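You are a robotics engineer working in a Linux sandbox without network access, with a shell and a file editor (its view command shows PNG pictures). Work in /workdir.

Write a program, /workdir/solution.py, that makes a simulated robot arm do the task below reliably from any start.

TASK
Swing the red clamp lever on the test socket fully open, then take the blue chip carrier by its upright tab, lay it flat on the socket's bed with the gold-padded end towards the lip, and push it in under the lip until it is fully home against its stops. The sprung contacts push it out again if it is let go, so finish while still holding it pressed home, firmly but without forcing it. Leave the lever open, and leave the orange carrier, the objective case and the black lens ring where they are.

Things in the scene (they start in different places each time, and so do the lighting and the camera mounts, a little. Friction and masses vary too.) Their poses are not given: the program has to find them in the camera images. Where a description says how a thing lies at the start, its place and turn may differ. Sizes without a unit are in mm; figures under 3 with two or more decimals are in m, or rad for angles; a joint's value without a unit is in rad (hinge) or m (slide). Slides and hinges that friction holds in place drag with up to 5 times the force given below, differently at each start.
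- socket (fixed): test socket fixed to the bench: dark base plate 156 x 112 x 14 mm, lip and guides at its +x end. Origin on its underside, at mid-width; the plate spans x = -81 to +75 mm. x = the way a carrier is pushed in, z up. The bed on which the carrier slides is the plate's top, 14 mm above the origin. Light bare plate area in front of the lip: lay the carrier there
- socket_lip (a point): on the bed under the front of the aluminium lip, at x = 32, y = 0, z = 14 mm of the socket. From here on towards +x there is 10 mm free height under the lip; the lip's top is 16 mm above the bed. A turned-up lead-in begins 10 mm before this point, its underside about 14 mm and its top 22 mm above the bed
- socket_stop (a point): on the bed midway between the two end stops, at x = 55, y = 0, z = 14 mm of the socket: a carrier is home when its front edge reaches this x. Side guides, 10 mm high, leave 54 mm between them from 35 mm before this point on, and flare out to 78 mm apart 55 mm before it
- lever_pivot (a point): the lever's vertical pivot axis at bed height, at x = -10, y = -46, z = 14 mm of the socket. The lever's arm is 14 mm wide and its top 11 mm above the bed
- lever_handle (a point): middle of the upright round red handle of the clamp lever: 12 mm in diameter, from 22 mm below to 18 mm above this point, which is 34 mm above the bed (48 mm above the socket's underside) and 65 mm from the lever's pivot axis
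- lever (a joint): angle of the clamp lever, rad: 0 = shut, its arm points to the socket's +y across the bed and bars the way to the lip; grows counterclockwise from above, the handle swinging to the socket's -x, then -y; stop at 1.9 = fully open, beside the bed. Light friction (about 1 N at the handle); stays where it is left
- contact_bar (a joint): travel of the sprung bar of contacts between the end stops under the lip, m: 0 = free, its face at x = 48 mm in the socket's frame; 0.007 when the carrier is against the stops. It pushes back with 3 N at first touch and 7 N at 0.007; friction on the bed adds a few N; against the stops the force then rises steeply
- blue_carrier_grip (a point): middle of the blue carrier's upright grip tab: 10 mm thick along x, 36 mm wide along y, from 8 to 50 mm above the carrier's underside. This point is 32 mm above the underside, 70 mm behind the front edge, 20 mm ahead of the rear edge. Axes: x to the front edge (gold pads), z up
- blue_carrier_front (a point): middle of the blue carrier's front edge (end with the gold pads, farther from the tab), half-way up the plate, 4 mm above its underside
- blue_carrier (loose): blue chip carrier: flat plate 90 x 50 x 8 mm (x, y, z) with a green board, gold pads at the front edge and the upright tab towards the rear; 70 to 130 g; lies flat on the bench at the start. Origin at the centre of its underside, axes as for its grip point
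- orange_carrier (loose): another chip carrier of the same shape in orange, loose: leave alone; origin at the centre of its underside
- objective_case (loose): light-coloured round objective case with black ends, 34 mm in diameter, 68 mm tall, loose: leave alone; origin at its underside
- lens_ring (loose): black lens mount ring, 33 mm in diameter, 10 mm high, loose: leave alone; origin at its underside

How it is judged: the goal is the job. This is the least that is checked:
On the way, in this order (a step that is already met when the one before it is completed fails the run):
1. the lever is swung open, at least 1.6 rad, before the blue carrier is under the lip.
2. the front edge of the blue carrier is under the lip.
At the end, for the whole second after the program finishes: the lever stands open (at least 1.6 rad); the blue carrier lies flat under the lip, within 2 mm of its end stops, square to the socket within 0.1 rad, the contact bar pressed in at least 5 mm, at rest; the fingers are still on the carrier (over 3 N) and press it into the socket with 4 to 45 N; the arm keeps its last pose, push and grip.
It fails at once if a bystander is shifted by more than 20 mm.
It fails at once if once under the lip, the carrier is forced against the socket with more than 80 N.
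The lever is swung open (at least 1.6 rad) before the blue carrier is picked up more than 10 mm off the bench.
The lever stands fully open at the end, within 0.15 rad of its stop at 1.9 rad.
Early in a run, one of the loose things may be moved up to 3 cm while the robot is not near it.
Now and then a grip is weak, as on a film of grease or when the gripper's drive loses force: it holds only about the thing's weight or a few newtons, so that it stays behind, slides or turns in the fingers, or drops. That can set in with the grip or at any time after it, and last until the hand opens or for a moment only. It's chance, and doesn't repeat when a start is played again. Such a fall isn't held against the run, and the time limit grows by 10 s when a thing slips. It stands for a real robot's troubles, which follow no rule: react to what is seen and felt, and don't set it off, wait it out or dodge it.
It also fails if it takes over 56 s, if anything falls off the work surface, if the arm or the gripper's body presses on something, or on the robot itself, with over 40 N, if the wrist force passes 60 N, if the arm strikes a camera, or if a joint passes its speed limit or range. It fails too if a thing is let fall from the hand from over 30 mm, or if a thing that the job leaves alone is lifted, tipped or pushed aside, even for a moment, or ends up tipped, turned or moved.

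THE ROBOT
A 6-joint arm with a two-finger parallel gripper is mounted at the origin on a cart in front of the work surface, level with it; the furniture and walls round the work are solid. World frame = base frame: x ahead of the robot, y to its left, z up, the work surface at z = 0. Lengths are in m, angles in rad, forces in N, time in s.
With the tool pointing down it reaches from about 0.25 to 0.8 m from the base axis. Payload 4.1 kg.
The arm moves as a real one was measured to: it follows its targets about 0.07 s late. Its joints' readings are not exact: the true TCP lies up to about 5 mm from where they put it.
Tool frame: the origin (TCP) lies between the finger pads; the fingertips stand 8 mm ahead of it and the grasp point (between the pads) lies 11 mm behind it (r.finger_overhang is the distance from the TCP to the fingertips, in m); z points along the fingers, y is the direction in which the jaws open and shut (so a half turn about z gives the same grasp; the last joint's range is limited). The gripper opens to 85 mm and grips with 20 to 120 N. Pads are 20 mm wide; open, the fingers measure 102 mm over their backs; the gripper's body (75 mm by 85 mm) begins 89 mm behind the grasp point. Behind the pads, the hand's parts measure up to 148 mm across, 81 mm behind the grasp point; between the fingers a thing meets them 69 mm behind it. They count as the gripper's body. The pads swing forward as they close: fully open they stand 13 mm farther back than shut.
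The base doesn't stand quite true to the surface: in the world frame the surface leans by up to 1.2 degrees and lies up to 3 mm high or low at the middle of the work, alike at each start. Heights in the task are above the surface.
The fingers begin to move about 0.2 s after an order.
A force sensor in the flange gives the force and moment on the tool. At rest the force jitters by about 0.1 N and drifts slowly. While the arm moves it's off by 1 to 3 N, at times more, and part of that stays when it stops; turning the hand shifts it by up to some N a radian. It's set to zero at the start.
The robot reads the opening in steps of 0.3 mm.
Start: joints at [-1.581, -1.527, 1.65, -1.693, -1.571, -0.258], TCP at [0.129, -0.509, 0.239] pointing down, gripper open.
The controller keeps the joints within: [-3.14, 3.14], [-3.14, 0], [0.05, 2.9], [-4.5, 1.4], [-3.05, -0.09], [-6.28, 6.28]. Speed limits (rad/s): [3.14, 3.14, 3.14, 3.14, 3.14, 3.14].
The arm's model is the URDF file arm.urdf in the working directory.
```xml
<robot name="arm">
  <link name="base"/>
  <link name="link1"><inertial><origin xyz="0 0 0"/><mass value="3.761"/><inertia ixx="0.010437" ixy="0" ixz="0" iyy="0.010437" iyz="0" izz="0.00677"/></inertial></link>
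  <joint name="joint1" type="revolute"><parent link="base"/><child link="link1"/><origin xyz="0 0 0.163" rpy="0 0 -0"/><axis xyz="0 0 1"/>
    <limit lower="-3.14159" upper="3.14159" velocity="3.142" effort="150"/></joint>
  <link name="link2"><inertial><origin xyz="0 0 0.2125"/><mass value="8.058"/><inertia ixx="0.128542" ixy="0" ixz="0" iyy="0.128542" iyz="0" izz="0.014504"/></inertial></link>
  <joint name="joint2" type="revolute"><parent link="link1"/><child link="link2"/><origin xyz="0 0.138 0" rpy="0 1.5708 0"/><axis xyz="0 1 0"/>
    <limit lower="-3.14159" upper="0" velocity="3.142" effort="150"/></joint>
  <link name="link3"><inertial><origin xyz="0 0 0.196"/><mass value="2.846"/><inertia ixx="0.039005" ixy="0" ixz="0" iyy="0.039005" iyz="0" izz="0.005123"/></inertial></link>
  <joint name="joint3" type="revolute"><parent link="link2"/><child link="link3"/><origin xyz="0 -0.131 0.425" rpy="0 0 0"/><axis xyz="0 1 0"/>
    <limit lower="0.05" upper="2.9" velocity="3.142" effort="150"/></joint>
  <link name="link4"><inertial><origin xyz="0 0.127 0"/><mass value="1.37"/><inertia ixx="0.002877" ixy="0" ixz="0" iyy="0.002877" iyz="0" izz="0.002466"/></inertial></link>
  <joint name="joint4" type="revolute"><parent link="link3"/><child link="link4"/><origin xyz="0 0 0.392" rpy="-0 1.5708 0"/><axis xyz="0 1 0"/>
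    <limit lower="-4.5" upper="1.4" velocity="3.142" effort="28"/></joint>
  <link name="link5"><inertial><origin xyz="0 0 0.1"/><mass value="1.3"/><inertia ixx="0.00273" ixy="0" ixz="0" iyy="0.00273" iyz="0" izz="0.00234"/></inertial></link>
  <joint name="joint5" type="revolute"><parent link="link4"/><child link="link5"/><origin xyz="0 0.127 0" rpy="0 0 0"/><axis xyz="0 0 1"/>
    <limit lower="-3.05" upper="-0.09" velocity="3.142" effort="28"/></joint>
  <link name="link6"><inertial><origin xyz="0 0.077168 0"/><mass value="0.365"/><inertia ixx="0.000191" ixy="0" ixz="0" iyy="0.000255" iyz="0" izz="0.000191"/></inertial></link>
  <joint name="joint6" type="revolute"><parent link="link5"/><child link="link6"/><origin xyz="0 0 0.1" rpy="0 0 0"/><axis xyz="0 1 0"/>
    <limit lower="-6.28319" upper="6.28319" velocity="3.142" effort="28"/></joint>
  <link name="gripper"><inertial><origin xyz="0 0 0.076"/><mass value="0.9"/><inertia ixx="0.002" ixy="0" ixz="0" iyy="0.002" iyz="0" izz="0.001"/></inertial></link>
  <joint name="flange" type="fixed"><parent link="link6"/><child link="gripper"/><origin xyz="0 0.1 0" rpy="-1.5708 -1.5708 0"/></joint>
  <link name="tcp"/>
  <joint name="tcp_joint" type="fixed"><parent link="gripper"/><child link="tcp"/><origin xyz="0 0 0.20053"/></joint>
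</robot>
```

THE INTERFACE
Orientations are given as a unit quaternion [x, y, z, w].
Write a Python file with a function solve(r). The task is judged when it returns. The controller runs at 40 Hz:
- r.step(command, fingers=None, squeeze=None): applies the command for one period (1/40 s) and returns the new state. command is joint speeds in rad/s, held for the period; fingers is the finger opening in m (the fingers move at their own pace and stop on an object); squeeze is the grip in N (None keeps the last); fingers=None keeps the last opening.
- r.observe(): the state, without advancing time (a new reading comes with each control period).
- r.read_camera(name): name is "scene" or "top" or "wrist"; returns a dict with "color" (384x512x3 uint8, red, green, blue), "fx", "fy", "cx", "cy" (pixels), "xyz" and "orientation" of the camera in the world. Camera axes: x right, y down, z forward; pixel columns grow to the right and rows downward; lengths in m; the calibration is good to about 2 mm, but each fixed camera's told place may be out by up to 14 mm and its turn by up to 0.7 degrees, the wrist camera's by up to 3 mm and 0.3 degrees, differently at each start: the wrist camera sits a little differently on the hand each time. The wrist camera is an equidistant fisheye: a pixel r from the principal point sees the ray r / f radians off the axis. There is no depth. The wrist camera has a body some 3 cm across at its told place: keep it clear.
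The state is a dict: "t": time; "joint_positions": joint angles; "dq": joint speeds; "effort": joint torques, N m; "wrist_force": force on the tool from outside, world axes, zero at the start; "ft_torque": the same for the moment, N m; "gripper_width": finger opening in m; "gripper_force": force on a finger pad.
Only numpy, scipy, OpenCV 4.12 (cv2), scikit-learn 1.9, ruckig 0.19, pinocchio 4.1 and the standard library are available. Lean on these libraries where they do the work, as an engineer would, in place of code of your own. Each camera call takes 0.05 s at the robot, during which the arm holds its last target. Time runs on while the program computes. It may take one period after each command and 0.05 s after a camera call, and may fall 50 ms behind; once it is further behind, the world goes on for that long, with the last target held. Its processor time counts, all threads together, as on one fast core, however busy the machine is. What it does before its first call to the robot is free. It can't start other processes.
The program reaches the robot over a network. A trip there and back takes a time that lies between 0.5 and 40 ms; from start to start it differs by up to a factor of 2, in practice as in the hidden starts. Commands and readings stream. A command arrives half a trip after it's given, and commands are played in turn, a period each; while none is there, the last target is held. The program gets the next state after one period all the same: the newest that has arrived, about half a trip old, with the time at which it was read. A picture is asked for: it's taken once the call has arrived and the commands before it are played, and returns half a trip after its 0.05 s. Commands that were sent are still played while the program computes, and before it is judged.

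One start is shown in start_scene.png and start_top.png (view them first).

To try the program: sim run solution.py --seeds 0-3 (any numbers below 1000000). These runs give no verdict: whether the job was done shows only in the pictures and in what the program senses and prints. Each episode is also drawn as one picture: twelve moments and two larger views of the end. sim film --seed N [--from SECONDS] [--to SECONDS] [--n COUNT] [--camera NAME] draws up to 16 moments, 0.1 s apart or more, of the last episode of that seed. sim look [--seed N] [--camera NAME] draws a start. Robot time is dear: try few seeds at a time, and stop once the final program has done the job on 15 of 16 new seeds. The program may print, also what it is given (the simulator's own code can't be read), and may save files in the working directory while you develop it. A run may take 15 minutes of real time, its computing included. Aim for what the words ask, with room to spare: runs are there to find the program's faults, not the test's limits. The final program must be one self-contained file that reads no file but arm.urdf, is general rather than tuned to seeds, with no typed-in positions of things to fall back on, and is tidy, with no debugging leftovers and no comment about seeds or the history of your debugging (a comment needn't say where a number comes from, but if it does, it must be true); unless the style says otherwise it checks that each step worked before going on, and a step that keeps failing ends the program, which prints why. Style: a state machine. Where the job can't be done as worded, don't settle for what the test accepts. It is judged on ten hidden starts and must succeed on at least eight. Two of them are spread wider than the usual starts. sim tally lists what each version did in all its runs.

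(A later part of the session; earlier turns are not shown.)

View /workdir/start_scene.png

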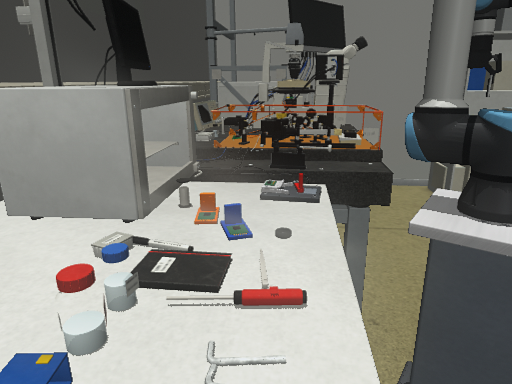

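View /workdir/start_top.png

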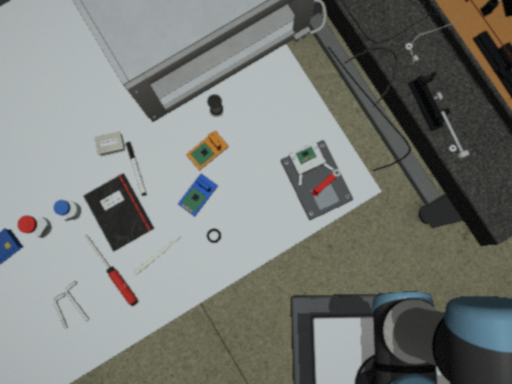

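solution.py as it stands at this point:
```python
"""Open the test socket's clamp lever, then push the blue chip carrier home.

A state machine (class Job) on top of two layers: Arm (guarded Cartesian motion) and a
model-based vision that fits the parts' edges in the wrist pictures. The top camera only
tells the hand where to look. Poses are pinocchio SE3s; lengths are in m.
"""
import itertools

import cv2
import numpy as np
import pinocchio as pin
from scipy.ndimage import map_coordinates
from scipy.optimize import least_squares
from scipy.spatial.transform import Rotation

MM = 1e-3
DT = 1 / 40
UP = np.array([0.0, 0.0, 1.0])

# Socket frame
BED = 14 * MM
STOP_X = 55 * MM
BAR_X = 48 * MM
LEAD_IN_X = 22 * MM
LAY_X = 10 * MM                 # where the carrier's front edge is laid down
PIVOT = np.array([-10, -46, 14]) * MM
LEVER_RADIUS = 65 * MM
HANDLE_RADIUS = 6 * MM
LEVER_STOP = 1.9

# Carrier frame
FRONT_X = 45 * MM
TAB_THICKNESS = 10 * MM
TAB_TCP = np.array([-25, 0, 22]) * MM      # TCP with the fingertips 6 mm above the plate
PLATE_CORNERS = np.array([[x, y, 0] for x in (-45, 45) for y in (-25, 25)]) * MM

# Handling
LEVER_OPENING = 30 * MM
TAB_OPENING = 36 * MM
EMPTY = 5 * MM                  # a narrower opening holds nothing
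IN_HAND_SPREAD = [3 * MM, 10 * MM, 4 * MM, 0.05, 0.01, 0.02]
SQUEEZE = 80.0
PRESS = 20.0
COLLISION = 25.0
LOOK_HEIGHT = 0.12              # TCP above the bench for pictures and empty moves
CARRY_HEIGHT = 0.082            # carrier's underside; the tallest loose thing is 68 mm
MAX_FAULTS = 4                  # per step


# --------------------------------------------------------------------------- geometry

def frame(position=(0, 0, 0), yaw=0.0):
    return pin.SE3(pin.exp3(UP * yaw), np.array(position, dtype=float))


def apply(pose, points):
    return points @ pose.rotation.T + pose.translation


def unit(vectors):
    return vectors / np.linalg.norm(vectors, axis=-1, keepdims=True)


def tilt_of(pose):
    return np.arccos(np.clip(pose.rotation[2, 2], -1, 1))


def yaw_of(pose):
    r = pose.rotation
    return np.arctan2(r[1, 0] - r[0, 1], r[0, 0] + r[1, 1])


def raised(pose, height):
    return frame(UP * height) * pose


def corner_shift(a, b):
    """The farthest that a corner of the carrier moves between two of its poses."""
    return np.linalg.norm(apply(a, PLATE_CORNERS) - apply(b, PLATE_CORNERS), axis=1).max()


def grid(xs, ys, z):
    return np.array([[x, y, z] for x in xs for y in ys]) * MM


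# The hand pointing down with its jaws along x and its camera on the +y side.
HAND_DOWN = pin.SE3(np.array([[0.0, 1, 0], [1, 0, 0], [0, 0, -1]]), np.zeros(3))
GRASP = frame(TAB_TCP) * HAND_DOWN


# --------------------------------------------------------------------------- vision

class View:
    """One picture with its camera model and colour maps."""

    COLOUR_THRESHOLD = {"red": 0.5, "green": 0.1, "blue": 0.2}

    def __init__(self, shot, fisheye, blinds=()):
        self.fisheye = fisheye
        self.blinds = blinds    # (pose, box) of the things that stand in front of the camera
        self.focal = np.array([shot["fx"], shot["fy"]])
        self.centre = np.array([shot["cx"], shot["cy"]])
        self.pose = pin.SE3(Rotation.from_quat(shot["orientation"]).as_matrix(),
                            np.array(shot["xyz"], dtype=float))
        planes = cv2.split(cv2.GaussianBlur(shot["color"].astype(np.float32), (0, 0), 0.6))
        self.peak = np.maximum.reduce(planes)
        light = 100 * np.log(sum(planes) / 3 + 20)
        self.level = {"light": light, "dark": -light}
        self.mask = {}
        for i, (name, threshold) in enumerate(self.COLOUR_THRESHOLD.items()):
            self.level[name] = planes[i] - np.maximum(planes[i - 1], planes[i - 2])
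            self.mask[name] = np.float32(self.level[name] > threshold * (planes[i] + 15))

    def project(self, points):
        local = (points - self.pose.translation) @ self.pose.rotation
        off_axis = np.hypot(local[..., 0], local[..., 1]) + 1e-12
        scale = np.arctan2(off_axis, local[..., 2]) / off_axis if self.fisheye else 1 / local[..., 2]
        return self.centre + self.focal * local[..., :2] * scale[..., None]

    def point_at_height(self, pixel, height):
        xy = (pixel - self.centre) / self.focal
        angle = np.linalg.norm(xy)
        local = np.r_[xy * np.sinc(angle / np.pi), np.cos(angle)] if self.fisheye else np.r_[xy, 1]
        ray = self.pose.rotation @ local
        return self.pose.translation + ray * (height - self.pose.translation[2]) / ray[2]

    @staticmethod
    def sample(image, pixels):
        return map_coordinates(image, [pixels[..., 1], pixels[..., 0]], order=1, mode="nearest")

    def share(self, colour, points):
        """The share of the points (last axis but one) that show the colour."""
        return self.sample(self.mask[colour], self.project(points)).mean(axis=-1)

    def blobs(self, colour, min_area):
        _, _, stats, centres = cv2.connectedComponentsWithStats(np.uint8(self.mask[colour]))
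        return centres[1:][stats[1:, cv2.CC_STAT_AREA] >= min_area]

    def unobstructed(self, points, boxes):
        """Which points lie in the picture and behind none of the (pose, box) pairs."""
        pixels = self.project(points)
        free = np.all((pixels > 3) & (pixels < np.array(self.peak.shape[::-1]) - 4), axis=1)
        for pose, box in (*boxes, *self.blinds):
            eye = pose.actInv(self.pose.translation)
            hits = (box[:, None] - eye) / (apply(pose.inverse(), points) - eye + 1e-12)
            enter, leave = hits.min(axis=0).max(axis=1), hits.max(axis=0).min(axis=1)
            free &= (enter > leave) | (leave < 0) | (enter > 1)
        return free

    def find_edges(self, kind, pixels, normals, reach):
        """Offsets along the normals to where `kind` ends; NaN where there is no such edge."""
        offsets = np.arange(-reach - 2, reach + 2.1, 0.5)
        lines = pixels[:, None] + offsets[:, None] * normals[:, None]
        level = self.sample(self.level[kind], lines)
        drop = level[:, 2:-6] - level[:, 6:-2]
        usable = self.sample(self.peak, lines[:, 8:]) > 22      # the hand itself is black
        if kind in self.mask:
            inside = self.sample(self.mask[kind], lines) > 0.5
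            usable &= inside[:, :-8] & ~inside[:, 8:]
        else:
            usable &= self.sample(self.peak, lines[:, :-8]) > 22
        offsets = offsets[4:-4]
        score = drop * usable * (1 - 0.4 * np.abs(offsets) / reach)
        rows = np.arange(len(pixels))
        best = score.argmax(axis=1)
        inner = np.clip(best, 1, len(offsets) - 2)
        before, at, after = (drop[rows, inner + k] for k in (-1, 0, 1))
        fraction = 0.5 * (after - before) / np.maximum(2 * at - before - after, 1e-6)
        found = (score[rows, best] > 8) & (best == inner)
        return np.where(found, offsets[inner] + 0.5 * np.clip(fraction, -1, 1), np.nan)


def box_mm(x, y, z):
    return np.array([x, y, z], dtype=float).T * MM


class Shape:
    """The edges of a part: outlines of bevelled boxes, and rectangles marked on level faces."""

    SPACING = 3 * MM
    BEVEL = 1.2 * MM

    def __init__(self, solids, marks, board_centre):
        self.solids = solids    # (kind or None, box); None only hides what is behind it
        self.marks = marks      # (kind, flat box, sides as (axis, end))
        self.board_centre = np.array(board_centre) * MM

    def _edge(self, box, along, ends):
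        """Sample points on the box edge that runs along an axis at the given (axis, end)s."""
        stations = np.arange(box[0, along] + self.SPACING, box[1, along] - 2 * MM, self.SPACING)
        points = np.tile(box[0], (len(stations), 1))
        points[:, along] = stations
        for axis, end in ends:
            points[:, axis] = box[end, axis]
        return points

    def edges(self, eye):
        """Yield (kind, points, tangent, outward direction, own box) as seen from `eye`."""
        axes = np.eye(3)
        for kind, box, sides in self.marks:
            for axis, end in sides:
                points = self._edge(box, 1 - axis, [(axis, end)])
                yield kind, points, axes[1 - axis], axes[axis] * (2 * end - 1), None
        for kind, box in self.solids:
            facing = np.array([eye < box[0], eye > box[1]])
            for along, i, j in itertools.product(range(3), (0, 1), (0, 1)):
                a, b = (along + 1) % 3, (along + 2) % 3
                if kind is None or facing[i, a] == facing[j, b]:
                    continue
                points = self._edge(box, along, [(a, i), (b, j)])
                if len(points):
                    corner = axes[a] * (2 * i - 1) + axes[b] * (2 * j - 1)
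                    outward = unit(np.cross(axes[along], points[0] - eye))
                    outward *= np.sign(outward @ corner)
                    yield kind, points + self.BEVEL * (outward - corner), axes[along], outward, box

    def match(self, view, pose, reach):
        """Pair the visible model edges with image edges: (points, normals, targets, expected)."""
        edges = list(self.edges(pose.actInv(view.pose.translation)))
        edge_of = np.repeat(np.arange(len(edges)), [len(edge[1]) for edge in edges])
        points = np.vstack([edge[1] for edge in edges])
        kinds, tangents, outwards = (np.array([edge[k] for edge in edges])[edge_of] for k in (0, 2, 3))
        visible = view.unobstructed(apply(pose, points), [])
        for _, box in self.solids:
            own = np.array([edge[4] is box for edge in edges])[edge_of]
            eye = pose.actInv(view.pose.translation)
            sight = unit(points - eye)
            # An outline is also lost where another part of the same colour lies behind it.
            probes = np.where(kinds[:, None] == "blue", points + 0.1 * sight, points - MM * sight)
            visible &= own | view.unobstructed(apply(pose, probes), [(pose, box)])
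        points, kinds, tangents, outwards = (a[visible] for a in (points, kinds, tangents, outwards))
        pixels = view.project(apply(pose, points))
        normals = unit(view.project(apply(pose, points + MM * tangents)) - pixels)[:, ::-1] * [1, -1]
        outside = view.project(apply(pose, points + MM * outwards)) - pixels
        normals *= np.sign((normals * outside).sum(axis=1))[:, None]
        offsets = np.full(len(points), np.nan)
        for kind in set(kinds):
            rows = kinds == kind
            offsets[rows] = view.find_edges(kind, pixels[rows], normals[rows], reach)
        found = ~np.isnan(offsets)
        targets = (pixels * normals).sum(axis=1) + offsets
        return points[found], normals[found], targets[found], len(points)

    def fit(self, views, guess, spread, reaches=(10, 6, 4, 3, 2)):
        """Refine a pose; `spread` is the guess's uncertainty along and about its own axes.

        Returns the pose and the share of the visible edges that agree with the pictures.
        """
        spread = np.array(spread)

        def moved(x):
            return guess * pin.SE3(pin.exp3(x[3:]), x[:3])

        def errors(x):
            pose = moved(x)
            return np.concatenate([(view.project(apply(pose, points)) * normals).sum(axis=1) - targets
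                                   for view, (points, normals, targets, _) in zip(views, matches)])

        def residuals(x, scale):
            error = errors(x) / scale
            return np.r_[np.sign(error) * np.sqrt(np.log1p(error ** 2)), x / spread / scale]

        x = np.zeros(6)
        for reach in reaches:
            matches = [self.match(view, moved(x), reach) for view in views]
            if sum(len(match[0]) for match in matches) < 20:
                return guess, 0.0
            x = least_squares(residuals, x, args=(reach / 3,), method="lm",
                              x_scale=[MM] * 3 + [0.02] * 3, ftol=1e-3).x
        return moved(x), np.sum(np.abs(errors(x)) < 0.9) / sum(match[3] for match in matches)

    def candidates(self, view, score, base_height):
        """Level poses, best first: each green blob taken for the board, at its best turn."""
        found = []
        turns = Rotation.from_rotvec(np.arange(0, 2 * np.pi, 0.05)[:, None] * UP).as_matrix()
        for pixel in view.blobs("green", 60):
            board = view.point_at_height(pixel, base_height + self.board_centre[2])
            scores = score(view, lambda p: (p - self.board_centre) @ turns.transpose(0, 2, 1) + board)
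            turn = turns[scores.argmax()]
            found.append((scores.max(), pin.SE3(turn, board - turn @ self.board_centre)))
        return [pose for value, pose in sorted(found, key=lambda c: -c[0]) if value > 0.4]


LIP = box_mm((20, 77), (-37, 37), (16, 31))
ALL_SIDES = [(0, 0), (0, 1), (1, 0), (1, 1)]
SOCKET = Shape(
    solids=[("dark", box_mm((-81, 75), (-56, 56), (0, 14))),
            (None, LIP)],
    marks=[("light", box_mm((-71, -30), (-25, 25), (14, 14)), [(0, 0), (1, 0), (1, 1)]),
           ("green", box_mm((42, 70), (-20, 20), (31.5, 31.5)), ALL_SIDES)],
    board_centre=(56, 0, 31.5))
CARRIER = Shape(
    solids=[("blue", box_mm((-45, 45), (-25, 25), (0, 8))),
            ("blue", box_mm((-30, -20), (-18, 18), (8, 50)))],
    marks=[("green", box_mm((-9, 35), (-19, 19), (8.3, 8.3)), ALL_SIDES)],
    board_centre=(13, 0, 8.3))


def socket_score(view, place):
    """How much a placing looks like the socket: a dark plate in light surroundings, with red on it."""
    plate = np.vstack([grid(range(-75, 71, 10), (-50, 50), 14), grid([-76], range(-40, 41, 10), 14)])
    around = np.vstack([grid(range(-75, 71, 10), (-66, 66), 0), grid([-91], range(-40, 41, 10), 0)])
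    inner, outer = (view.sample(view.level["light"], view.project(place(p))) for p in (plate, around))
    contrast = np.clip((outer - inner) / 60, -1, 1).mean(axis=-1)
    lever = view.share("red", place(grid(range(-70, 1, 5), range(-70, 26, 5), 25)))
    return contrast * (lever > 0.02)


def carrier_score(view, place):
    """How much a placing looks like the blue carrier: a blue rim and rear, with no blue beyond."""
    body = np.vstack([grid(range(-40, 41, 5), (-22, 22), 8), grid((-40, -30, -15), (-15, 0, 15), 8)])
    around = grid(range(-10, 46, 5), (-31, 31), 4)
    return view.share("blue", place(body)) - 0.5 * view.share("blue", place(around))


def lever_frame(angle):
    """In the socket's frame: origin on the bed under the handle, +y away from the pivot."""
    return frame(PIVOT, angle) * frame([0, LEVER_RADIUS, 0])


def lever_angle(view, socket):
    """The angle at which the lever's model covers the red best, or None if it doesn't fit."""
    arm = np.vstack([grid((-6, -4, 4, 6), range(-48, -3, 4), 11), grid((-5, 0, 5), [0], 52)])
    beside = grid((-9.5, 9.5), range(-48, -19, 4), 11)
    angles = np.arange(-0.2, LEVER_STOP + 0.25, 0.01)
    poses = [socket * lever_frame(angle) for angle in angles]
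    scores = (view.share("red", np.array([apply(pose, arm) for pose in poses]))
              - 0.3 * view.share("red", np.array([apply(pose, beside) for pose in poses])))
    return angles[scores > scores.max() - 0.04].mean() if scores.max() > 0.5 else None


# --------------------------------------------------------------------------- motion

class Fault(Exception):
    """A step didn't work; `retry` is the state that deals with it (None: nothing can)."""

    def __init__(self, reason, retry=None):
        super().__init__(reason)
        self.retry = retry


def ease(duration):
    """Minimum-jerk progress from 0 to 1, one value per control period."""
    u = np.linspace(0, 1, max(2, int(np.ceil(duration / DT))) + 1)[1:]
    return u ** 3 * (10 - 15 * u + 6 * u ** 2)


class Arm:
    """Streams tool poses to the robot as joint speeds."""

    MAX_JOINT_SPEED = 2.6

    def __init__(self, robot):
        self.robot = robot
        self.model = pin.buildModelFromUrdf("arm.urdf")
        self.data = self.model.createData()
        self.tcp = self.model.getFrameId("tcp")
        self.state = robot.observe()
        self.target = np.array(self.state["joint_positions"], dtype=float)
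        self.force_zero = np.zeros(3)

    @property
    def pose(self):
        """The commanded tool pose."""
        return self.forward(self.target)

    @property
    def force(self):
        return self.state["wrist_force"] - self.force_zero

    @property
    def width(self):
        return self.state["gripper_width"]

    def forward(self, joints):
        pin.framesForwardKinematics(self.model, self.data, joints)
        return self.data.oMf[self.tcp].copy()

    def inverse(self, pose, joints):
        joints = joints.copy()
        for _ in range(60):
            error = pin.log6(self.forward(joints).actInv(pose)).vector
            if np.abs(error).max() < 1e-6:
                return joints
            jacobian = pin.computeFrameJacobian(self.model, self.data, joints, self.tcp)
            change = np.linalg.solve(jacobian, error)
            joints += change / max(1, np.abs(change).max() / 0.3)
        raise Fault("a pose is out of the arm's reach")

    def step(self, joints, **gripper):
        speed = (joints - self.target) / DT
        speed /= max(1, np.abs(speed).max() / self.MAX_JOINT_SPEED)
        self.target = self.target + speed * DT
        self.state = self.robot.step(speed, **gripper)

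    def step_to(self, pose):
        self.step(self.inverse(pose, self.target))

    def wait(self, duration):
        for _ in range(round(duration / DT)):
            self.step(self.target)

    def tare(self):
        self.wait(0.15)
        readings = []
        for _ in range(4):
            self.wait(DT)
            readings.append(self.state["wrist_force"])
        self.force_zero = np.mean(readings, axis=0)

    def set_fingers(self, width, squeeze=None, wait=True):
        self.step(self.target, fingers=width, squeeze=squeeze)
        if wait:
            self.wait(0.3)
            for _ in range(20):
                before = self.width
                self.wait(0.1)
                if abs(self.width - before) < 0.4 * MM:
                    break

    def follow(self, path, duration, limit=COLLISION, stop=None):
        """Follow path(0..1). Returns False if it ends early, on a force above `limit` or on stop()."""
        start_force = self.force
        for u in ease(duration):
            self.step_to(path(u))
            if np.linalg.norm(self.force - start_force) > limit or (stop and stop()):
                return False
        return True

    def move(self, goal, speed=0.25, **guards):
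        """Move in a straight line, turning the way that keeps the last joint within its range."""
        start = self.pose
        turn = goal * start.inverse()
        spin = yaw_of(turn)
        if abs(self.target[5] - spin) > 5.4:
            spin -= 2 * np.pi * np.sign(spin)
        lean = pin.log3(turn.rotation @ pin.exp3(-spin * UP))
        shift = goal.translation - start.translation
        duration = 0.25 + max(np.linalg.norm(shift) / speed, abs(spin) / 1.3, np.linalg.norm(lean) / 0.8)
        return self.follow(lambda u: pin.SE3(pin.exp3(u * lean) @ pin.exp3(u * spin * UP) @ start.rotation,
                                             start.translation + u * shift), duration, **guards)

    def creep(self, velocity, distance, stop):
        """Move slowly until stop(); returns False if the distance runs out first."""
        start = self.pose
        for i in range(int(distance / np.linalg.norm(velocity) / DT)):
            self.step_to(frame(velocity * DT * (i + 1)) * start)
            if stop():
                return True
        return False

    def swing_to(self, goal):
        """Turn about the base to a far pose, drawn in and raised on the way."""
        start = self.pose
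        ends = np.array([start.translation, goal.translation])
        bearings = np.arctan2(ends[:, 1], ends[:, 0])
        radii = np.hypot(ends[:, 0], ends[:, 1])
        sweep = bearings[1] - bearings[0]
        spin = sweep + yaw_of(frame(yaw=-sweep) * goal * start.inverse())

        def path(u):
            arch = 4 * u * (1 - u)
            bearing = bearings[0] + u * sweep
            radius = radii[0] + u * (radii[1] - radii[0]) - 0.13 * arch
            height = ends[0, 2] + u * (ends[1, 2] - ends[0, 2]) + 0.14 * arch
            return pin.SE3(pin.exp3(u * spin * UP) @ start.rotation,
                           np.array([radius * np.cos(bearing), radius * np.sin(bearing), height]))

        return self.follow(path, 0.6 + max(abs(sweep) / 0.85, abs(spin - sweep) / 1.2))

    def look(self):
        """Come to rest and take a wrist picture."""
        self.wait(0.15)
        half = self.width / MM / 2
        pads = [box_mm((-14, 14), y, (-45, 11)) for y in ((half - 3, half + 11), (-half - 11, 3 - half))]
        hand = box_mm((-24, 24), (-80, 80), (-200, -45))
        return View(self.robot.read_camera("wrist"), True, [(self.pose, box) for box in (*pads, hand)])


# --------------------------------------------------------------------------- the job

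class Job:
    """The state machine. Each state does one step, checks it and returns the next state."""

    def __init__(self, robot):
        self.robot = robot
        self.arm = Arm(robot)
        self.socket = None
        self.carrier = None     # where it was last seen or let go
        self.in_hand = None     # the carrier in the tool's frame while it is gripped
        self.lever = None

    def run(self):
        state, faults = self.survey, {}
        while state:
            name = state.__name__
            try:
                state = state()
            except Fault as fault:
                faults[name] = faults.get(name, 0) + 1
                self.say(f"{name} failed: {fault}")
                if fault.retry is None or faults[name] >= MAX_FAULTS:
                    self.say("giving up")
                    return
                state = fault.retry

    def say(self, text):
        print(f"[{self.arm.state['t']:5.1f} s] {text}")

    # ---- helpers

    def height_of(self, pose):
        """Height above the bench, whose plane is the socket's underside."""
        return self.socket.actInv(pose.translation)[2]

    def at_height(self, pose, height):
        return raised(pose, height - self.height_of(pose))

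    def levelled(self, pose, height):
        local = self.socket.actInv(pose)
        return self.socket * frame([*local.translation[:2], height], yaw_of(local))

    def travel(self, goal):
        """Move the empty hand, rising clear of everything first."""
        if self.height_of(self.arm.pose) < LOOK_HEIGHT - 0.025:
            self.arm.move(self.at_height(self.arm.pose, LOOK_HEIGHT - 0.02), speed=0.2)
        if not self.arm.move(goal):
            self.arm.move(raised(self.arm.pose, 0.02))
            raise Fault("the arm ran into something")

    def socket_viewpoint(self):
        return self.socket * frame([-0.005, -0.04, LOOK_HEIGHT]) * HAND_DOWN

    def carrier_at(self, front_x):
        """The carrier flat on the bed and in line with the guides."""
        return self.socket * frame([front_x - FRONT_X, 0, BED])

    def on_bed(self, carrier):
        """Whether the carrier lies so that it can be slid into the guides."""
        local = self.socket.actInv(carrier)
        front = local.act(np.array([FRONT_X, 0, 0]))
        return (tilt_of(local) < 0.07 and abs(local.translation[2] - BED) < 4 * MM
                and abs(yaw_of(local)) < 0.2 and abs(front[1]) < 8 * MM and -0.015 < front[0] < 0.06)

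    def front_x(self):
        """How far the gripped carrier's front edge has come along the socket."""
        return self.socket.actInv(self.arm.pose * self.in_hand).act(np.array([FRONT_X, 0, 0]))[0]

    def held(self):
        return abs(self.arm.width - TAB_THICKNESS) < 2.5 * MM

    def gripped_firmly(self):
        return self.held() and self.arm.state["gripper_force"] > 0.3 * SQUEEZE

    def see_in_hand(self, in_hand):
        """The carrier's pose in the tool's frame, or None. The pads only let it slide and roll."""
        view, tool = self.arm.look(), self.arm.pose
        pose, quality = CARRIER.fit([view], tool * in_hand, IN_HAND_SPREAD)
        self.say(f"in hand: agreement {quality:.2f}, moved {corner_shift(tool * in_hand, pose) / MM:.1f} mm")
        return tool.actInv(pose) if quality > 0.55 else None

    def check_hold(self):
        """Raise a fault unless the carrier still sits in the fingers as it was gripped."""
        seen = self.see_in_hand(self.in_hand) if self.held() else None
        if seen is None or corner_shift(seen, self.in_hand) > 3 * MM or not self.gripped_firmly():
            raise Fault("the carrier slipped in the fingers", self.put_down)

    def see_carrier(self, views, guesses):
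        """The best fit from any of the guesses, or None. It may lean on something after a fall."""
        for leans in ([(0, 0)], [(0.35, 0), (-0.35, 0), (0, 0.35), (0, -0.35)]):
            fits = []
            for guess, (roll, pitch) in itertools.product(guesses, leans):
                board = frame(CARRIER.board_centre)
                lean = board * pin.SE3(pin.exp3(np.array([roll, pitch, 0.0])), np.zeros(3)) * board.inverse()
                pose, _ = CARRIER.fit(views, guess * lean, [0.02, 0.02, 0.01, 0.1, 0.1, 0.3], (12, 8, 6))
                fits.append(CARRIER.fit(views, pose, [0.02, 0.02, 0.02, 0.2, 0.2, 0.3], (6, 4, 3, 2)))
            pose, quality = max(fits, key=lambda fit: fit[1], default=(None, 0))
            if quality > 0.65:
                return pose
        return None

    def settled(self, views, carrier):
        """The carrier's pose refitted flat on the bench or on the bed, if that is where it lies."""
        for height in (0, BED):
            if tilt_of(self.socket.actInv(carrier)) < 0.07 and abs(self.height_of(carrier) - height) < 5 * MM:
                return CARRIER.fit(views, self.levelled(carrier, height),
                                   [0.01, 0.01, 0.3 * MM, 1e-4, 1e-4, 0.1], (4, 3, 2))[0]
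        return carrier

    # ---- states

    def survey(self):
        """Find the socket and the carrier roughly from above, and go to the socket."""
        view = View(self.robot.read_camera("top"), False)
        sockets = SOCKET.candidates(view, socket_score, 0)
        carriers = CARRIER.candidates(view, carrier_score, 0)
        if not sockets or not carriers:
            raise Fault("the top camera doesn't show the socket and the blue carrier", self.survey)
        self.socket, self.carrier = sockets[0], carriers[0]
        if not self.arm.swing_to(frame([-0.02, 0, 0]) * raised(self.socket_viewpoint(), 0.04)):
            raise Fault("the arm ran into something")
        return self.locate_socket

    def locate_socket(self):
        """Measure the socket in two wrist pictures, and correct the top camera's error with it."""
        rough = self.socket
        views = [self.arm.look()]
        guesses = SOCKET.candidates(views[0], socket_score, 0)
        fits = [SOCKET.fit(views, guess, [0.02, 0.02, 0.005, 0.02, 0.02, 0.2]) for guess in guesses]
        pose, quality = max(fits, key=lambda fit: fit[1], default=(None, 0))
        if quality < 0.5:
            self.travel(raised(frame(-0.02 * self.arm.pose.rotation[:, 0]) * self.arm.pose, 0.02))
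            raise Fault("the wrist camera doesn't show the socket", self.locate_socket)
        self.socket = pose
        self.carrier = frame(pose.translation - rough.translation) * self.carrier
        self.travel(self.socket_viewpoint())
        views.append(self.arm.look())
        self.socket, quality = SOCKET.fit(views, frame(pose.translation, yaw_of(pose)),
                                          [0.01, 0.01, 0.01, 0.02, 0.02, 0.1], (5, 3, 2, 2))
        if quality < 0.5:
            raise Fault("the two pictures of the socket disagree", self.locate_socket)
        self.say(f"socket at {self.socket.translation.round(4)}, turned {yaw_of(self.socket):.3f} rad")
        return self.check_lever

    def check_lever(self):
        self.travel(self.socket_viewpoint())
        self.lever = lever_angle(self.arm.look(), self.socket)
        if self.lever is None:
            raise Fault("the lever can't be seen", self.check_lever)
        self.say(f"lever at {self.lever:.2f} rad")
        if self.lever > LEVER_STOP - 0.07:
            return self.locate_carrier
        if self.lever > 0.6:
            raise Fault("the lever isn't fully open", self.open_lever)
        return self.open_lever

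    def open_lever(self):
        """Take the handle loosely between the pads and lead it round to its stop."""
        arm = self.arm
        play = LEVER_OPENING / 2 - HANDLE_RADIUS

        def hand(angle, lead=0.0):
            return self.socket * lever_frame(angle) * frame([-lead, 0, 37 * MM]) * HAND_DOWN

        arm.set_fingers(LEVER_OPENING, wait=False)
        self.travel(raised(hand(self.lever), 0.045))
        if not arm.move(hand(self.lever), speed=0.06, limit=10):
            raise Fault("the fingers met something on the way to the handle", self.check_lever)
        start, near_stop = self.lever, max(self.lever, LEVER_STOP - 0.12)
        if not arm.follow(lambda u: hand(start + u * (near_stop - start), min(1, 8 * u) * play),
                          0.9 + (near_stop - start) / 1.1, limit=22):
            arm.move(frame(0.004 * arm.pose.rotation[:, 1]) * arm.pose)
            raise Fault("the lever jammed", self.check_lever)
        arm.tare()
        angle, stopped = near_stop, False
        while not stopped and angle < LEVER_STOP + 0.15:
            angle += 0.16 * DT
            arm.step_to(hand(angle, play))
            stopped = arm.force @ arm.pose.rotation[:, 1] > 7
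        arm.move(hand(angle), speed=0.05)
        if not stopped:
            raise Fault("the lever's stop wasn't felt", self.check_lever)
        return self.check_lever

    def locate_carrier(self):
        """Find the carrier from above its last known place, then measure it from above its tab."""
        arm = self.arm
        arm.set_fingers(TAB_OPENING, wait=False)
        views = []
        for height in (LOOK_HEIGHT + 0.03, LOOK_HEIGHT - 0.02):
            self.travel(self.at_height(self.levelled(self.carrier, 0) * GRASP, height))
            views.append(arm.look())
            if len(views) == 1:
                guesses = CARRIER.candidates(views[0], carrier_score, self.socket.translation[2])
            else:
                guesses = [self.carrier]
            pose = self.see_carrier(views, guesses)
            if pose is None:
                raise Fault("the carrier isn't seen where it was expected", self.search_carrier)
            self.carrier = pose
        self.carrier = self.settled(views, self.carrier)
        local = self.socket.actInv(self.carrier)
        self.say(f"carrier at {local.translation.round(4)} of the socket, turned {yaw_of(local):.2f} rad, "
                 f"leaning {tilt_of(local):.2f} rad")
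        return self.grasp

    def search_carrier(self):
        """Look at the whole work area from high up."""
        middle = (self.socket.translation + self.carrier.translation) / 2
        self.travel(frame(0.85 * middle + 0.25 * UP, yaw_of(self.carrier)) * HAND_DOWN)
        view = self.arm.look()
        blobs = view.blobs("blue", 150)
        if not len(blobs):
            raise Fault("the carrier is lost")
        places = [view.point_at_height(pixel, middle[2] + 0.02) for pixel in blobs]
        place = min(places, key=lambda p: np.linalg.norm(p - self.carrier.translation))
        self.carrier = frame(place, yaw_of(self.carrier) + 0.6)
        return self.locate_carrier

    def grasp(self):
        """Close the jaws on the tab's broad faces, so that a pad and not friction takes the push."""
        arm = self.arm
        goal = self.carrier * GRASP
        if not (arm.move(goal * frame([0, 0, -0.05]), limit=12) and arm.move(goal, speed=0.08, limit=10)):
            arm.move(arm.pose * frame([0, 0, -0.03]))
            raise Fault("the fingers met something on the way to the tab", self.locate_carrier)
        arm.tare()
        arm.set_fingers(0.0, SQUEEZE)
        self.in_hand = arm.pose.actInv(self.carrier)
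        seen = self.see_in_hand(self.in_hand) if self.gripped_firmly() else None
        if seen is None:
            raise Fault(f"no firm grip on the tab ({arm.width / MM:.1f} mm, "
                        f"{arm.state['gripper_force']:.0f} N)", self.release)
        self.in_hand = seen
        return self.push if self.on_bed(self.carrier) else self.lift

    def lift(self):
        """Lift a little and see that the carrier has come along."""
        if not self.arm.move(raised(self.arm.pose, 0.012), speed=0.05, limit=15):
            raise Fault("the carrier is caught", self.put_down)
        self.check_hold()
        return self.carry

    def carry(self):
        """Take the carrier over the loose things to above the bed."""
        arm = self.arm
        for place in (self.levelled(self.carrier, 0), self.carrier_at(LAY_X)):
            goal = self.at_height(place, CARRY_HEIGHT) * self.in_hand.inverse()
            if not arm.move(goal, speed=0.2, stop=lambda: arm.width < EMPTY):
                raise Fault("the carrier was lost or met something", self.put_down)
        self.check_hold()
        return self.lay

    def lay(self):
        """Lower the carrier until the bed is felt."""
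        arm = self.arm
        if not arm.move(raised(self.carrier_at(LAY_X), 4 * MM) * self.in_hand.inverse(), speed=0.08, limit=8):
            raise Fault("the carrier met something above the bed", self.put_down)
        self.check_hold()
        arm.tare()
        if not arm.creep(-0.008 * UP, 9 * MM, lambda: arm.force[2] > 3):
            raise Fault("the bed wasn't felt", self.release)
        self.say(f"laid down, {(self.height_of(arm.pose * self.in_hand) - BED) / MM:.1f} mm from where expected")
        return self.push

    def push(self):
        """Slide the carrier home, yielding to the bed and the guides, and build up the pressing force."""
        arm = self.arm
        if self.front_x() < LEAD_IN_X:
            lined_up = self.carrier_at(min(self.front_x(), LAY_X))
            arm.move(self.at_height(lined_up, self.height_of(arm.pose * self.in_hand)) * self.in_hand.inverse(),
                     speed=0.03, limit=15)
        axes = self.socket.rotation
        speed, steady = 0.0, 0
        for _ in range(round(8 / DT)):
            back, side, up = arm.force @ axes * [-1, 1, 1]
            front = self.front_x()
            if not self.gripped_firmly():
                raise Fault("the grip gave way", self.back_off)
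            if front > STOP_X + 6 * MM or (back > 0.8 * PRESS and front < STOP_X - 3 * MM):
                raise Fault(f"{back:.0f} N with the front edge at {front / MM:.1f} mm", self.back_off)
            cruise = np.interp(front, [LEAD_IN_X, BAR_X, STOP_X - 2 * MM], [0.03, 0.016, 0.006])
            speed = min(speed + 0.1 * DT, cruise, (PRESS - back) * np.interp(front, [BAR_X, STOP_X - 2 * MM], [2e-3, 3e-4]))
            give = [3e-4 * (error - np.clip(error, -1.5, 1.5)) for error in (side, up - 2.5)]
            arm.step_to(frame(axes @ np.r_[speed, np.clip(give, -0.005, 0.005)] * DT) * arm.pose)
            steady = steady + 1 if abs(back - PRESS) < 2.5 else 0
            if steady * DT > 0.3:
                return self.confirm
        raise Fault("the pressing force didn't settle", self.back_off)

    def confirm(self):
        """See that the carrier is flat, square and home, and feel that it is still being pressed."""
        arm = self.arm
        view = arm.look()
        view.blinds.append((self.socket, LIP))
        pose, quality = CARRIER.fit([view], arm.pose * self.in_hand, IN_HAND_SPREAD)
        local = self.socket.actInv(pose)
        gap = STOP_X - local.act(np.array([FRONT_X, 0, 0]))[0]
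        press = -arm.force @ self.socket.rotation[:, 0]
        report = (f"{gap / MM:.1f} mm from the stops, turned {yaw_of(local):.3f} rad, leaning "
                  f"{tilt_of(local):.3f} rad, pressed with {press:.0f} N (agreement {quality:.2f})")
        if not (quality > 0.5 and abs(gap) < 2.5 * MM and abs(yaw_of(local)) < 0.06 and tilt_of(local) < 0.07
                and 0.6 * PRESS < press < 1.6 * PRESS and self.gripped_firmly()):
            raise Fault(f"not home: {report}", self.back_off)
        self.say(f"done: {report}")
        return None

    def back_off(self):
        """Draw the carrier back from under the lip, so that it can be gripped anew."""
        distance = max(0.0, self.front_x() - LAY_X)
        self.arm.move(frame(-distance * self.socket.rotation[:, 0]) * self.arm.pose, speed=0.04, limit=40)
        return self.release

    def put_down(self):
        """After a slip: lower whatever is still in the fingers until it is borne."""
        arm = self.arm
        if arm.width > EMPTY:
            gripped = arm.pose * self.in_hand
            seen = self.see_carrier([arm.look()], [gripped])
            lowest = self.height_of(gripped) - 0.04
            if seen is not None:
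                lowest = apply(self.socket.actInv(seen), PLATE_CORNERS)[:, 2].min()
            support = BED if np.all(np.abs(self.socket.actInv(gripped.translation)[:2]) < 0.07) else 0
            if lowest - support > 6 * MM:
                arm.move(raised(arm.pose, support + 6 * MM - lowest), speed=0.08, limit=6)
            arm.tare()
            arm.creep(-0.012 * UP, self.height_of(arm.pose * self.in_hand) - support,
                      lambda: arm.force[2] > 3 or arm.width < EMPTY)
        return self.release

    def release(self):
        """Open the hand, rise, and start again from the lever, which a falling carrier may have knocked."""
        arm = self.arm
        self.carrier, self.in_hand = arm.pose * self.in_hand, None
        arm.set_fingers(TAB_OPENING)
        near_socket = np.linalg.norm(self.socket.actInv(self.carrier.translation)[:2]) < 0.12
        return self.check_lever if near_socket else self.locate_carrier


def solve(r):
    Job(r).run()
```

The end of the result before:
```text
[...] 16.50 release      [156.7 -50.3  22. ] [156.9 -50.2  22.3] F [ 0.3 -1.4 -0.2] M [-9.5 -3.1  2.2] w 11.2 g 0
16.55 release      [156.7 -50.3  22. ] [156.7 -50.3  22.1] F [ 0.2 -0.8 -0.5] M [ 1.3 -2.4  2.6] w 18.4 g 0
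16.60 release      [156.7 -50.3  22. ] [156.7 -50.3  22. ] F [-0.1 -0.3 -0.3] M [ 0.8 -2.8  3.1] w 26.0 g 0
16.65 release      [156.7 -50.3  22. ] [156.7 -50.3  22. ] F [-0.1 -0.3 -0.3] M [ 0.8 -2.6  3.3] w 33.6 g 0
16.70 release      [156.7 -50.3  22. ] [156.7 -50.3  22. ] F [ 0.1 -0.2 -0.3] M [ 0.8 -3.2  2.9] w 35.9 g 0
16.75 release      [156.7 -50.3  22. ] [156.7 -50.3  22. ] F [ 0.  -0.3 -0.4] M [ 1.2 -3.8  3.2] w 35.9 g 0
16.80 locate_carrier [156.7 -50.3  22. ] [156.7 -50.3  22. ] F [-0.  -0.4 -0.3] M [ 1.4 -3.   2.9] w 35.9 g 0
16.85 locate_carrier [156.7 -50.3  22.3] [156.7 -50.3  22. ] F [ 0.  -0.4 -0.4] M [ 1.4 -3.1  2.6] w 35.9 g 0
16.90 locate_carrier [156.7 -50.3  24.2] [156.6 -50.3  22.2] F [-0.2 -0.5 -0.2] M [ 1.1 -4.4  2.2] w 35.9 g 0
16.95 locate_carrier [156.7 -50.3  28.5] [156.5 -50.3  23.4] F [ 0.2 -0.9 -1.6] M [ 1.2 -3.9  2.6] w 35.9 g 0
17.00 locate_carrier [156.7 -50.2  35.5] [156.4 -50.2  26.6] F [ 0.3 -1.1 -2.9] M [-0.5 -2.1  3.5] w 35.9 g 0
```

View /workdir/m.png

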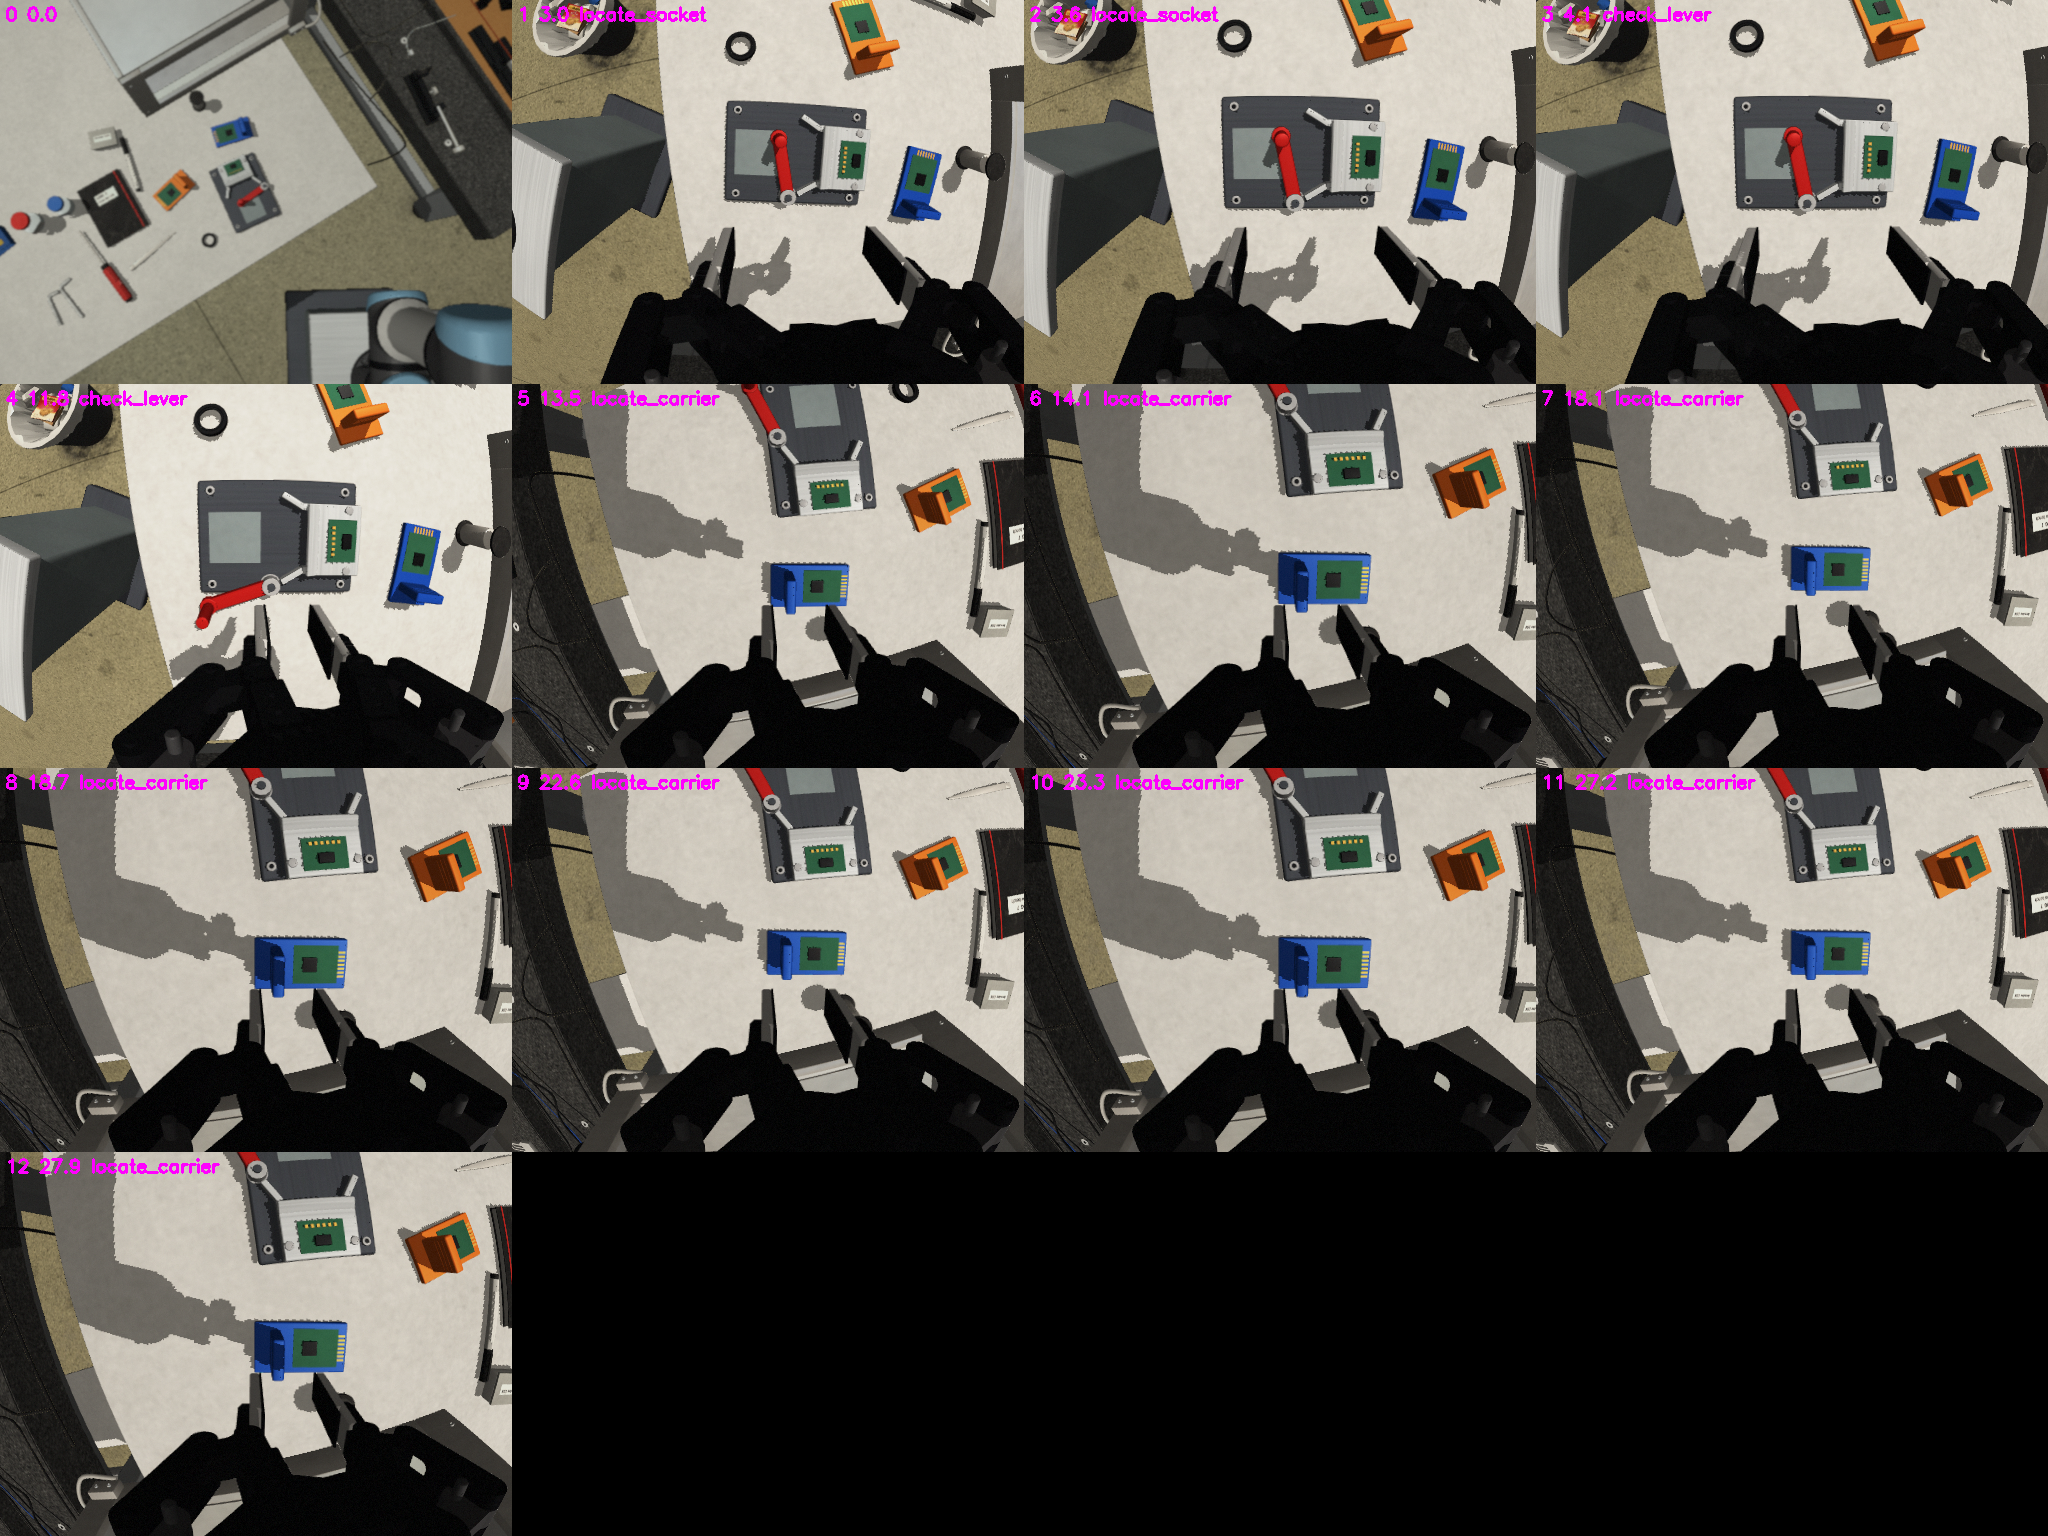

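```bash
cd /workdir; python - <<'E'
s=open('solution.py').read()
s=s.replace("return abs(self.arm.width - TAB_THICKNESS) < 2.5 * MM","return EMPTY < self.arm.width < TAB_THICKNESS + 2 * MM")
s=s.replace("EMPTY = 5 * MM ","EMPTY = 3 * MM ").replace("SQUEEZE = 80.0","SQUEEZE = 60.0").replace("TAB_OPENING = 36","TAB_OPENING = 32")
open('solution.py','w').write(s)
E
cat solution.py tail.py > dev.py; sim run dev.py --seeds 3-6
```

```text
seed 3: ran (56.55 s)
  peaks (forces smoothed over 0.04 s; joint_speed as a share of its limit): {'wrist_N': 29.01, 'joint_speed': 0.69}
  printed:
    [  3.4 s] socket at [5.226e-01 1.840e-01 1.000e-04], turned 0.655 rad
    [  3.8 s] lever at 0.18 rad
    [ 11.7 s] lever at 1.88 rad
    [ 14.3 s] carrier at [0.0079 0.1433 0.0002] of the socket, turned 1.80 rad, leaning 0.00 rad
    [ 16.5 s] in hand: agreement 0.84, moved 3.0 mm
    [ 17.2 s] in hand: agreement 0.90, moved 10.6 mm
    [ 17.2 s] lift failed: the carrier slipped in the fingers
    [ 21.4 s] carrier at [7.900e-03 1.424e-01 1.000e-04] of the socket, turned 1.80 rad, leaning 0.00 rad
    [ 23.7 s] in hand: agreement 0.90, moved 2.8 mm
    [ 24.4 s] in hand: agreement 0.89, moved 0.9 mm
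    [ 26.8 s] in hand: agreement 0.90, moved 3.5 mm
    [ 26.8 s] carry failed: the carrier slipped in the fingers
    [ 30.6 s] lever at 1.88 rad
    [ 32.1 s] carrier at [-0.033  -0.0009  0.0142] of the socket, turned -0.00 rad, leaning 0.00 rad
    [ 34.3 s] in hand: agreement 0.85, moved 5.1 mm
    [ 35.7 s] push failed: 18 N with the front edge at 34.7 mm
    [ 38.4 s] lever at 1.88 rad
    [ 39.9 s] carrier at [-0.0346 -0.0004  0.0142] of the socket, turned 0.02 rad, leaning 0.00 rad
    [ 42.1 s] in hand: agreement 0.85, moved 5.2 mm
    [ 43.4 s] push failed: 17 N with the front edge at 34.7 mm
    [ 46.1 s] lever at 1.88 rad
    [ 47.6 s] carrier at [-0.0345 -0.0005  0.0142] of the socket, turned 0.02 rad, leaning 0.00 rad
    [ 49.8 s] in hand: agreement 0.87, moved 5.2 mm
    [ 55.2 s] done: 0.4 mm from the stops, turned 0.005 rad, leaning 0.058 rad, pressed with 18 N (agreement 0.75)
    log 304872 tilt [ 0.0181 -0.0129  0.9998]
seed 4: ran (52.98 s)
  peaks (forces smoothed over 0.04 s; joint_speed as a share of its limit): {'wrist_N': 31.85, 'joint_speed': 0.69}
  printed:
    [  3.3 s] socket at [ 0.5495  0.1482 -0.004 ], turned 0.476 rad
    [  3.8 s] lever at 0.35 rad
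    [ 11.5 s] lever at 1.88 rad
    [ 14.1 s] carrier at [2.160e-02 1.715e-01 1.000e-04] of the socket, turned 1.83 rad, leaning 0.00 rad
    [ 16.4 s] in hand: agreement 0.85, moved 3.1 mm
    [ 17.1 s] in hand: agreement 0.89, moved 2.1 mm
    [ 19.6 s] in hand: agreement 0.92, moved 3.7 mm
    [ 19.6 s] carry failed: the carrier slipped in the fingers
    [ 23.4 s] lever at 1.88 rad
    [ 24.9 s] carrier at [-0.0329 -0.0011  0.0141] of the socket, turned 0.02 rad, leaning 0.00 rad
    [ 27.1 s] in hand: agreement 0.92, moved 5.7 mm
    [ 28.4 s] push failed: 17 N with the front edge at 34.5 mm
    [ 31.1 s] lever at 1.88 rad
    [ 32.6 s] carrier at [-0.0346 -0.001   0.0141] of the socket, turned 0.03 rad, leaning 0.00 rad
    [ 34.8 s] in hand: agreement 0.92, moved 5.6 mm
    [ 36.2 s] push failed: 20 N with the front edge at 34.7 mm
    [ 38.9 s] lever at 1.88 rad
    [ 40.4 s] carrier at [-0.0348 -0.0009  0.0141] of the socket, turned 0.03 rad, leaning 0.00 rad
    [ 42.6 s] in hand: agreement 0.90, moved 5.3 mm
    [ 43.9 s] push failed: 20 N with the front edge at 34.6 mm
    [ 46.6 s] lever at 1.88 rad
    [ 48.1 s] carrier at [-0.0346 -0.0008  0.0141] of the socket, turned 0.02 rad, leaning 0.00 rad
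    [ 50.3 s] in hand: agreement 0.89, moved 5.1 mm
    [ 51.7 s] push failed: 21 N with the front edge at 34.6 mm
    [ 51.7 s] giving up
    log 300703 tilt [ 0.0191 -0.0165  0.9997]
seed 5: ran (53.21 s)
  peaks (forces smoothed over 0.04 s; joint_speed as a share of its limit): {'wrist_N': 30.64, 'joint_speed': 0.69}
  printed:
    [  3.5 s] socket at [ 0.4652  0.214  -0.0012], turned 0.613 rad
    [  4.0 s] lever at 0.10 rad
    [ 12.1 s] lever at 1.88 rad
    [ 14.7 s] carrier at [1.682e-01 7.380e-02 1.000e-04] of the socket, turned 1.94 rad, leaning 0.00 rad
    [ 17.0 s] in hand: agreement 0.94, moved 2.9 mm
    [ 17.7 s] in hand: agreement 0.97, moved 1.2 mm
    [ 20.2 s] in hand: agreement 0.97, moved 3.2 mm
    [ 20.2 s] carry failed: the carrier slipped in the fingers
    [ 24.0 s] lever at 1.88 rad
    [ 25.5 s] carrier at [-0.0333 -0.001   0.0141] of the socket, turned 0.01 rad, leaning 0.00 rad
    [ 27.7 s] in hand: agreement 0.95, moved 5.8 mm
    [ 29.0 s] push failed: 18 N with the front edge at 33.9 mm
    [ 31.7 s] lever at 1.88 rad
    [ 33.1 s] carrier at [-0.0345 -0.0004  0.0141] of the socket, turned 0.02 rad, leaning 0.00 rad
    [ 35.4 s] in hand: agreement 0.95, moved 6.1 mm
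    [ 36.6 s] push failed: 16 N with the front edge at 33.9 mm
    [ 39.3 s] lever at 1.88 rad
    [ 40.8 s] carrier at [-0.0345 -0.0001  0.0141] of the socket, turned 0.02 rad, leaning 0.00 rad
    [ 43.0 s] in hand: agreement 0.95, moved 6.0 mm
    [ 44.3 s] push failed: 20 N with the front edge at 34.2 mm
    [ 46.9 s] lever at 1.88 rad
    [ 48.4 s] carrier at [-0.0346 -0.      0.0141] of the socket, turned 0.02 rad, leaning 0.00 rad
    [ 50.6 s] in hand: agreement 0.95, moved 5.9 mm
    [ 51.9 s] push failed: 20 N with the front edge at 34.2 mm
    [ 51.9 s] giving up
    log 277974 tilt [ 0.0184 -0.0161  0.9997]
seed 6: ran (51.55 s)
  peaks (forces smoothed over 0.04 s; joint_speed as a share of its limit): {'wrist_N': 27.99, 'joint_speed': 0.68}
  printed:
    [  3.3 s] socket at [6.069e-01 1.838e-01 4.000e-04], turned 0.634 rad
    [  3.8 s] lever at 0.06 rad
    [ 11.7 s] lever at 1.88 rad
    [ 14.0 s] carrier at [0.0154 0.1209 0.0034] of the socket, turned 1.49 rad, leaning 0.08 rad
    [ 16.2 s] in hand: agreement 0.97, moved 2.8 mm
    [ 16.5 s] lift failed: the carrier is caught
    [ 19.7 s] carrier at [0.0162 0.1219 0.    ] of the socket, turned 1.50 rad, leaning 0.00 rad
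    [ 22.0 s] in hand: agreement 0.95, moved 3.5 mm
    [ 22.7 s] in hand: agreement 0.92, moved 1.2 mm
    [ 24.9 s] in hand: agreement 0.92, moved 2.6 mm
    [ 26.1 s] in hand: agreement 0.97, moved 2.8 mm
    [ 26.6 s] laid down, 2.8 mm from where expected
    [ 27.9 s] push failed: 19 N with the front edge at 34.3 mm
    [ 30.6 s] lever at 1.88 rad
    [ 32.1 s] carrier at [-0.0338 -0.0008  0.0141] of the socket, turned 0.01 rad, leaning 0.00 rad
    [ 34.3 s] in hand: agreement 0.94, moved 4.8 mm
    [ 35.7 s] push failed: 19 N with the front edge at 34.6 mm
    [ 38.4 s] lever at 1.88 rad
    [ 39.9 s] carrier at [-0.0352 -0.0003  0.0141] of the socket, turned 0.02 rad, leaning 0.00 rad
    [ 42.1 s] in hand: agreement 0.94, moved 5.2 mm
    [ 43.5 s] push failed: 18 N with the front edge at 34.7 mm
    [ 46.1 s] lever at 1.88 rad
    [ 47.6 s] carrier at [-0.0351 -0.0003  0.0141] of the socket, turned 0.02 rad, leaning 0.00 rad
    [ 49.8 s] in hand: agreement 0.94, moved 5.2 mm
    [ 50.2 s] push failed: the grip gave way
    [ 50.2 s] giving up
    log 282285 tilt [ 0.018  -0.0127  0.9998]
seed 3 drawn, picture: /workdir/pics/film_9_3.png
seed 4 drawn, picture: /workdir/pics/film_9_4.png
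seed 5 drawn, picture: /workdir/pics/film_9_5.png
seed 6 drawn, picture: /workdir/pics/film_9_6.png
4 run
```

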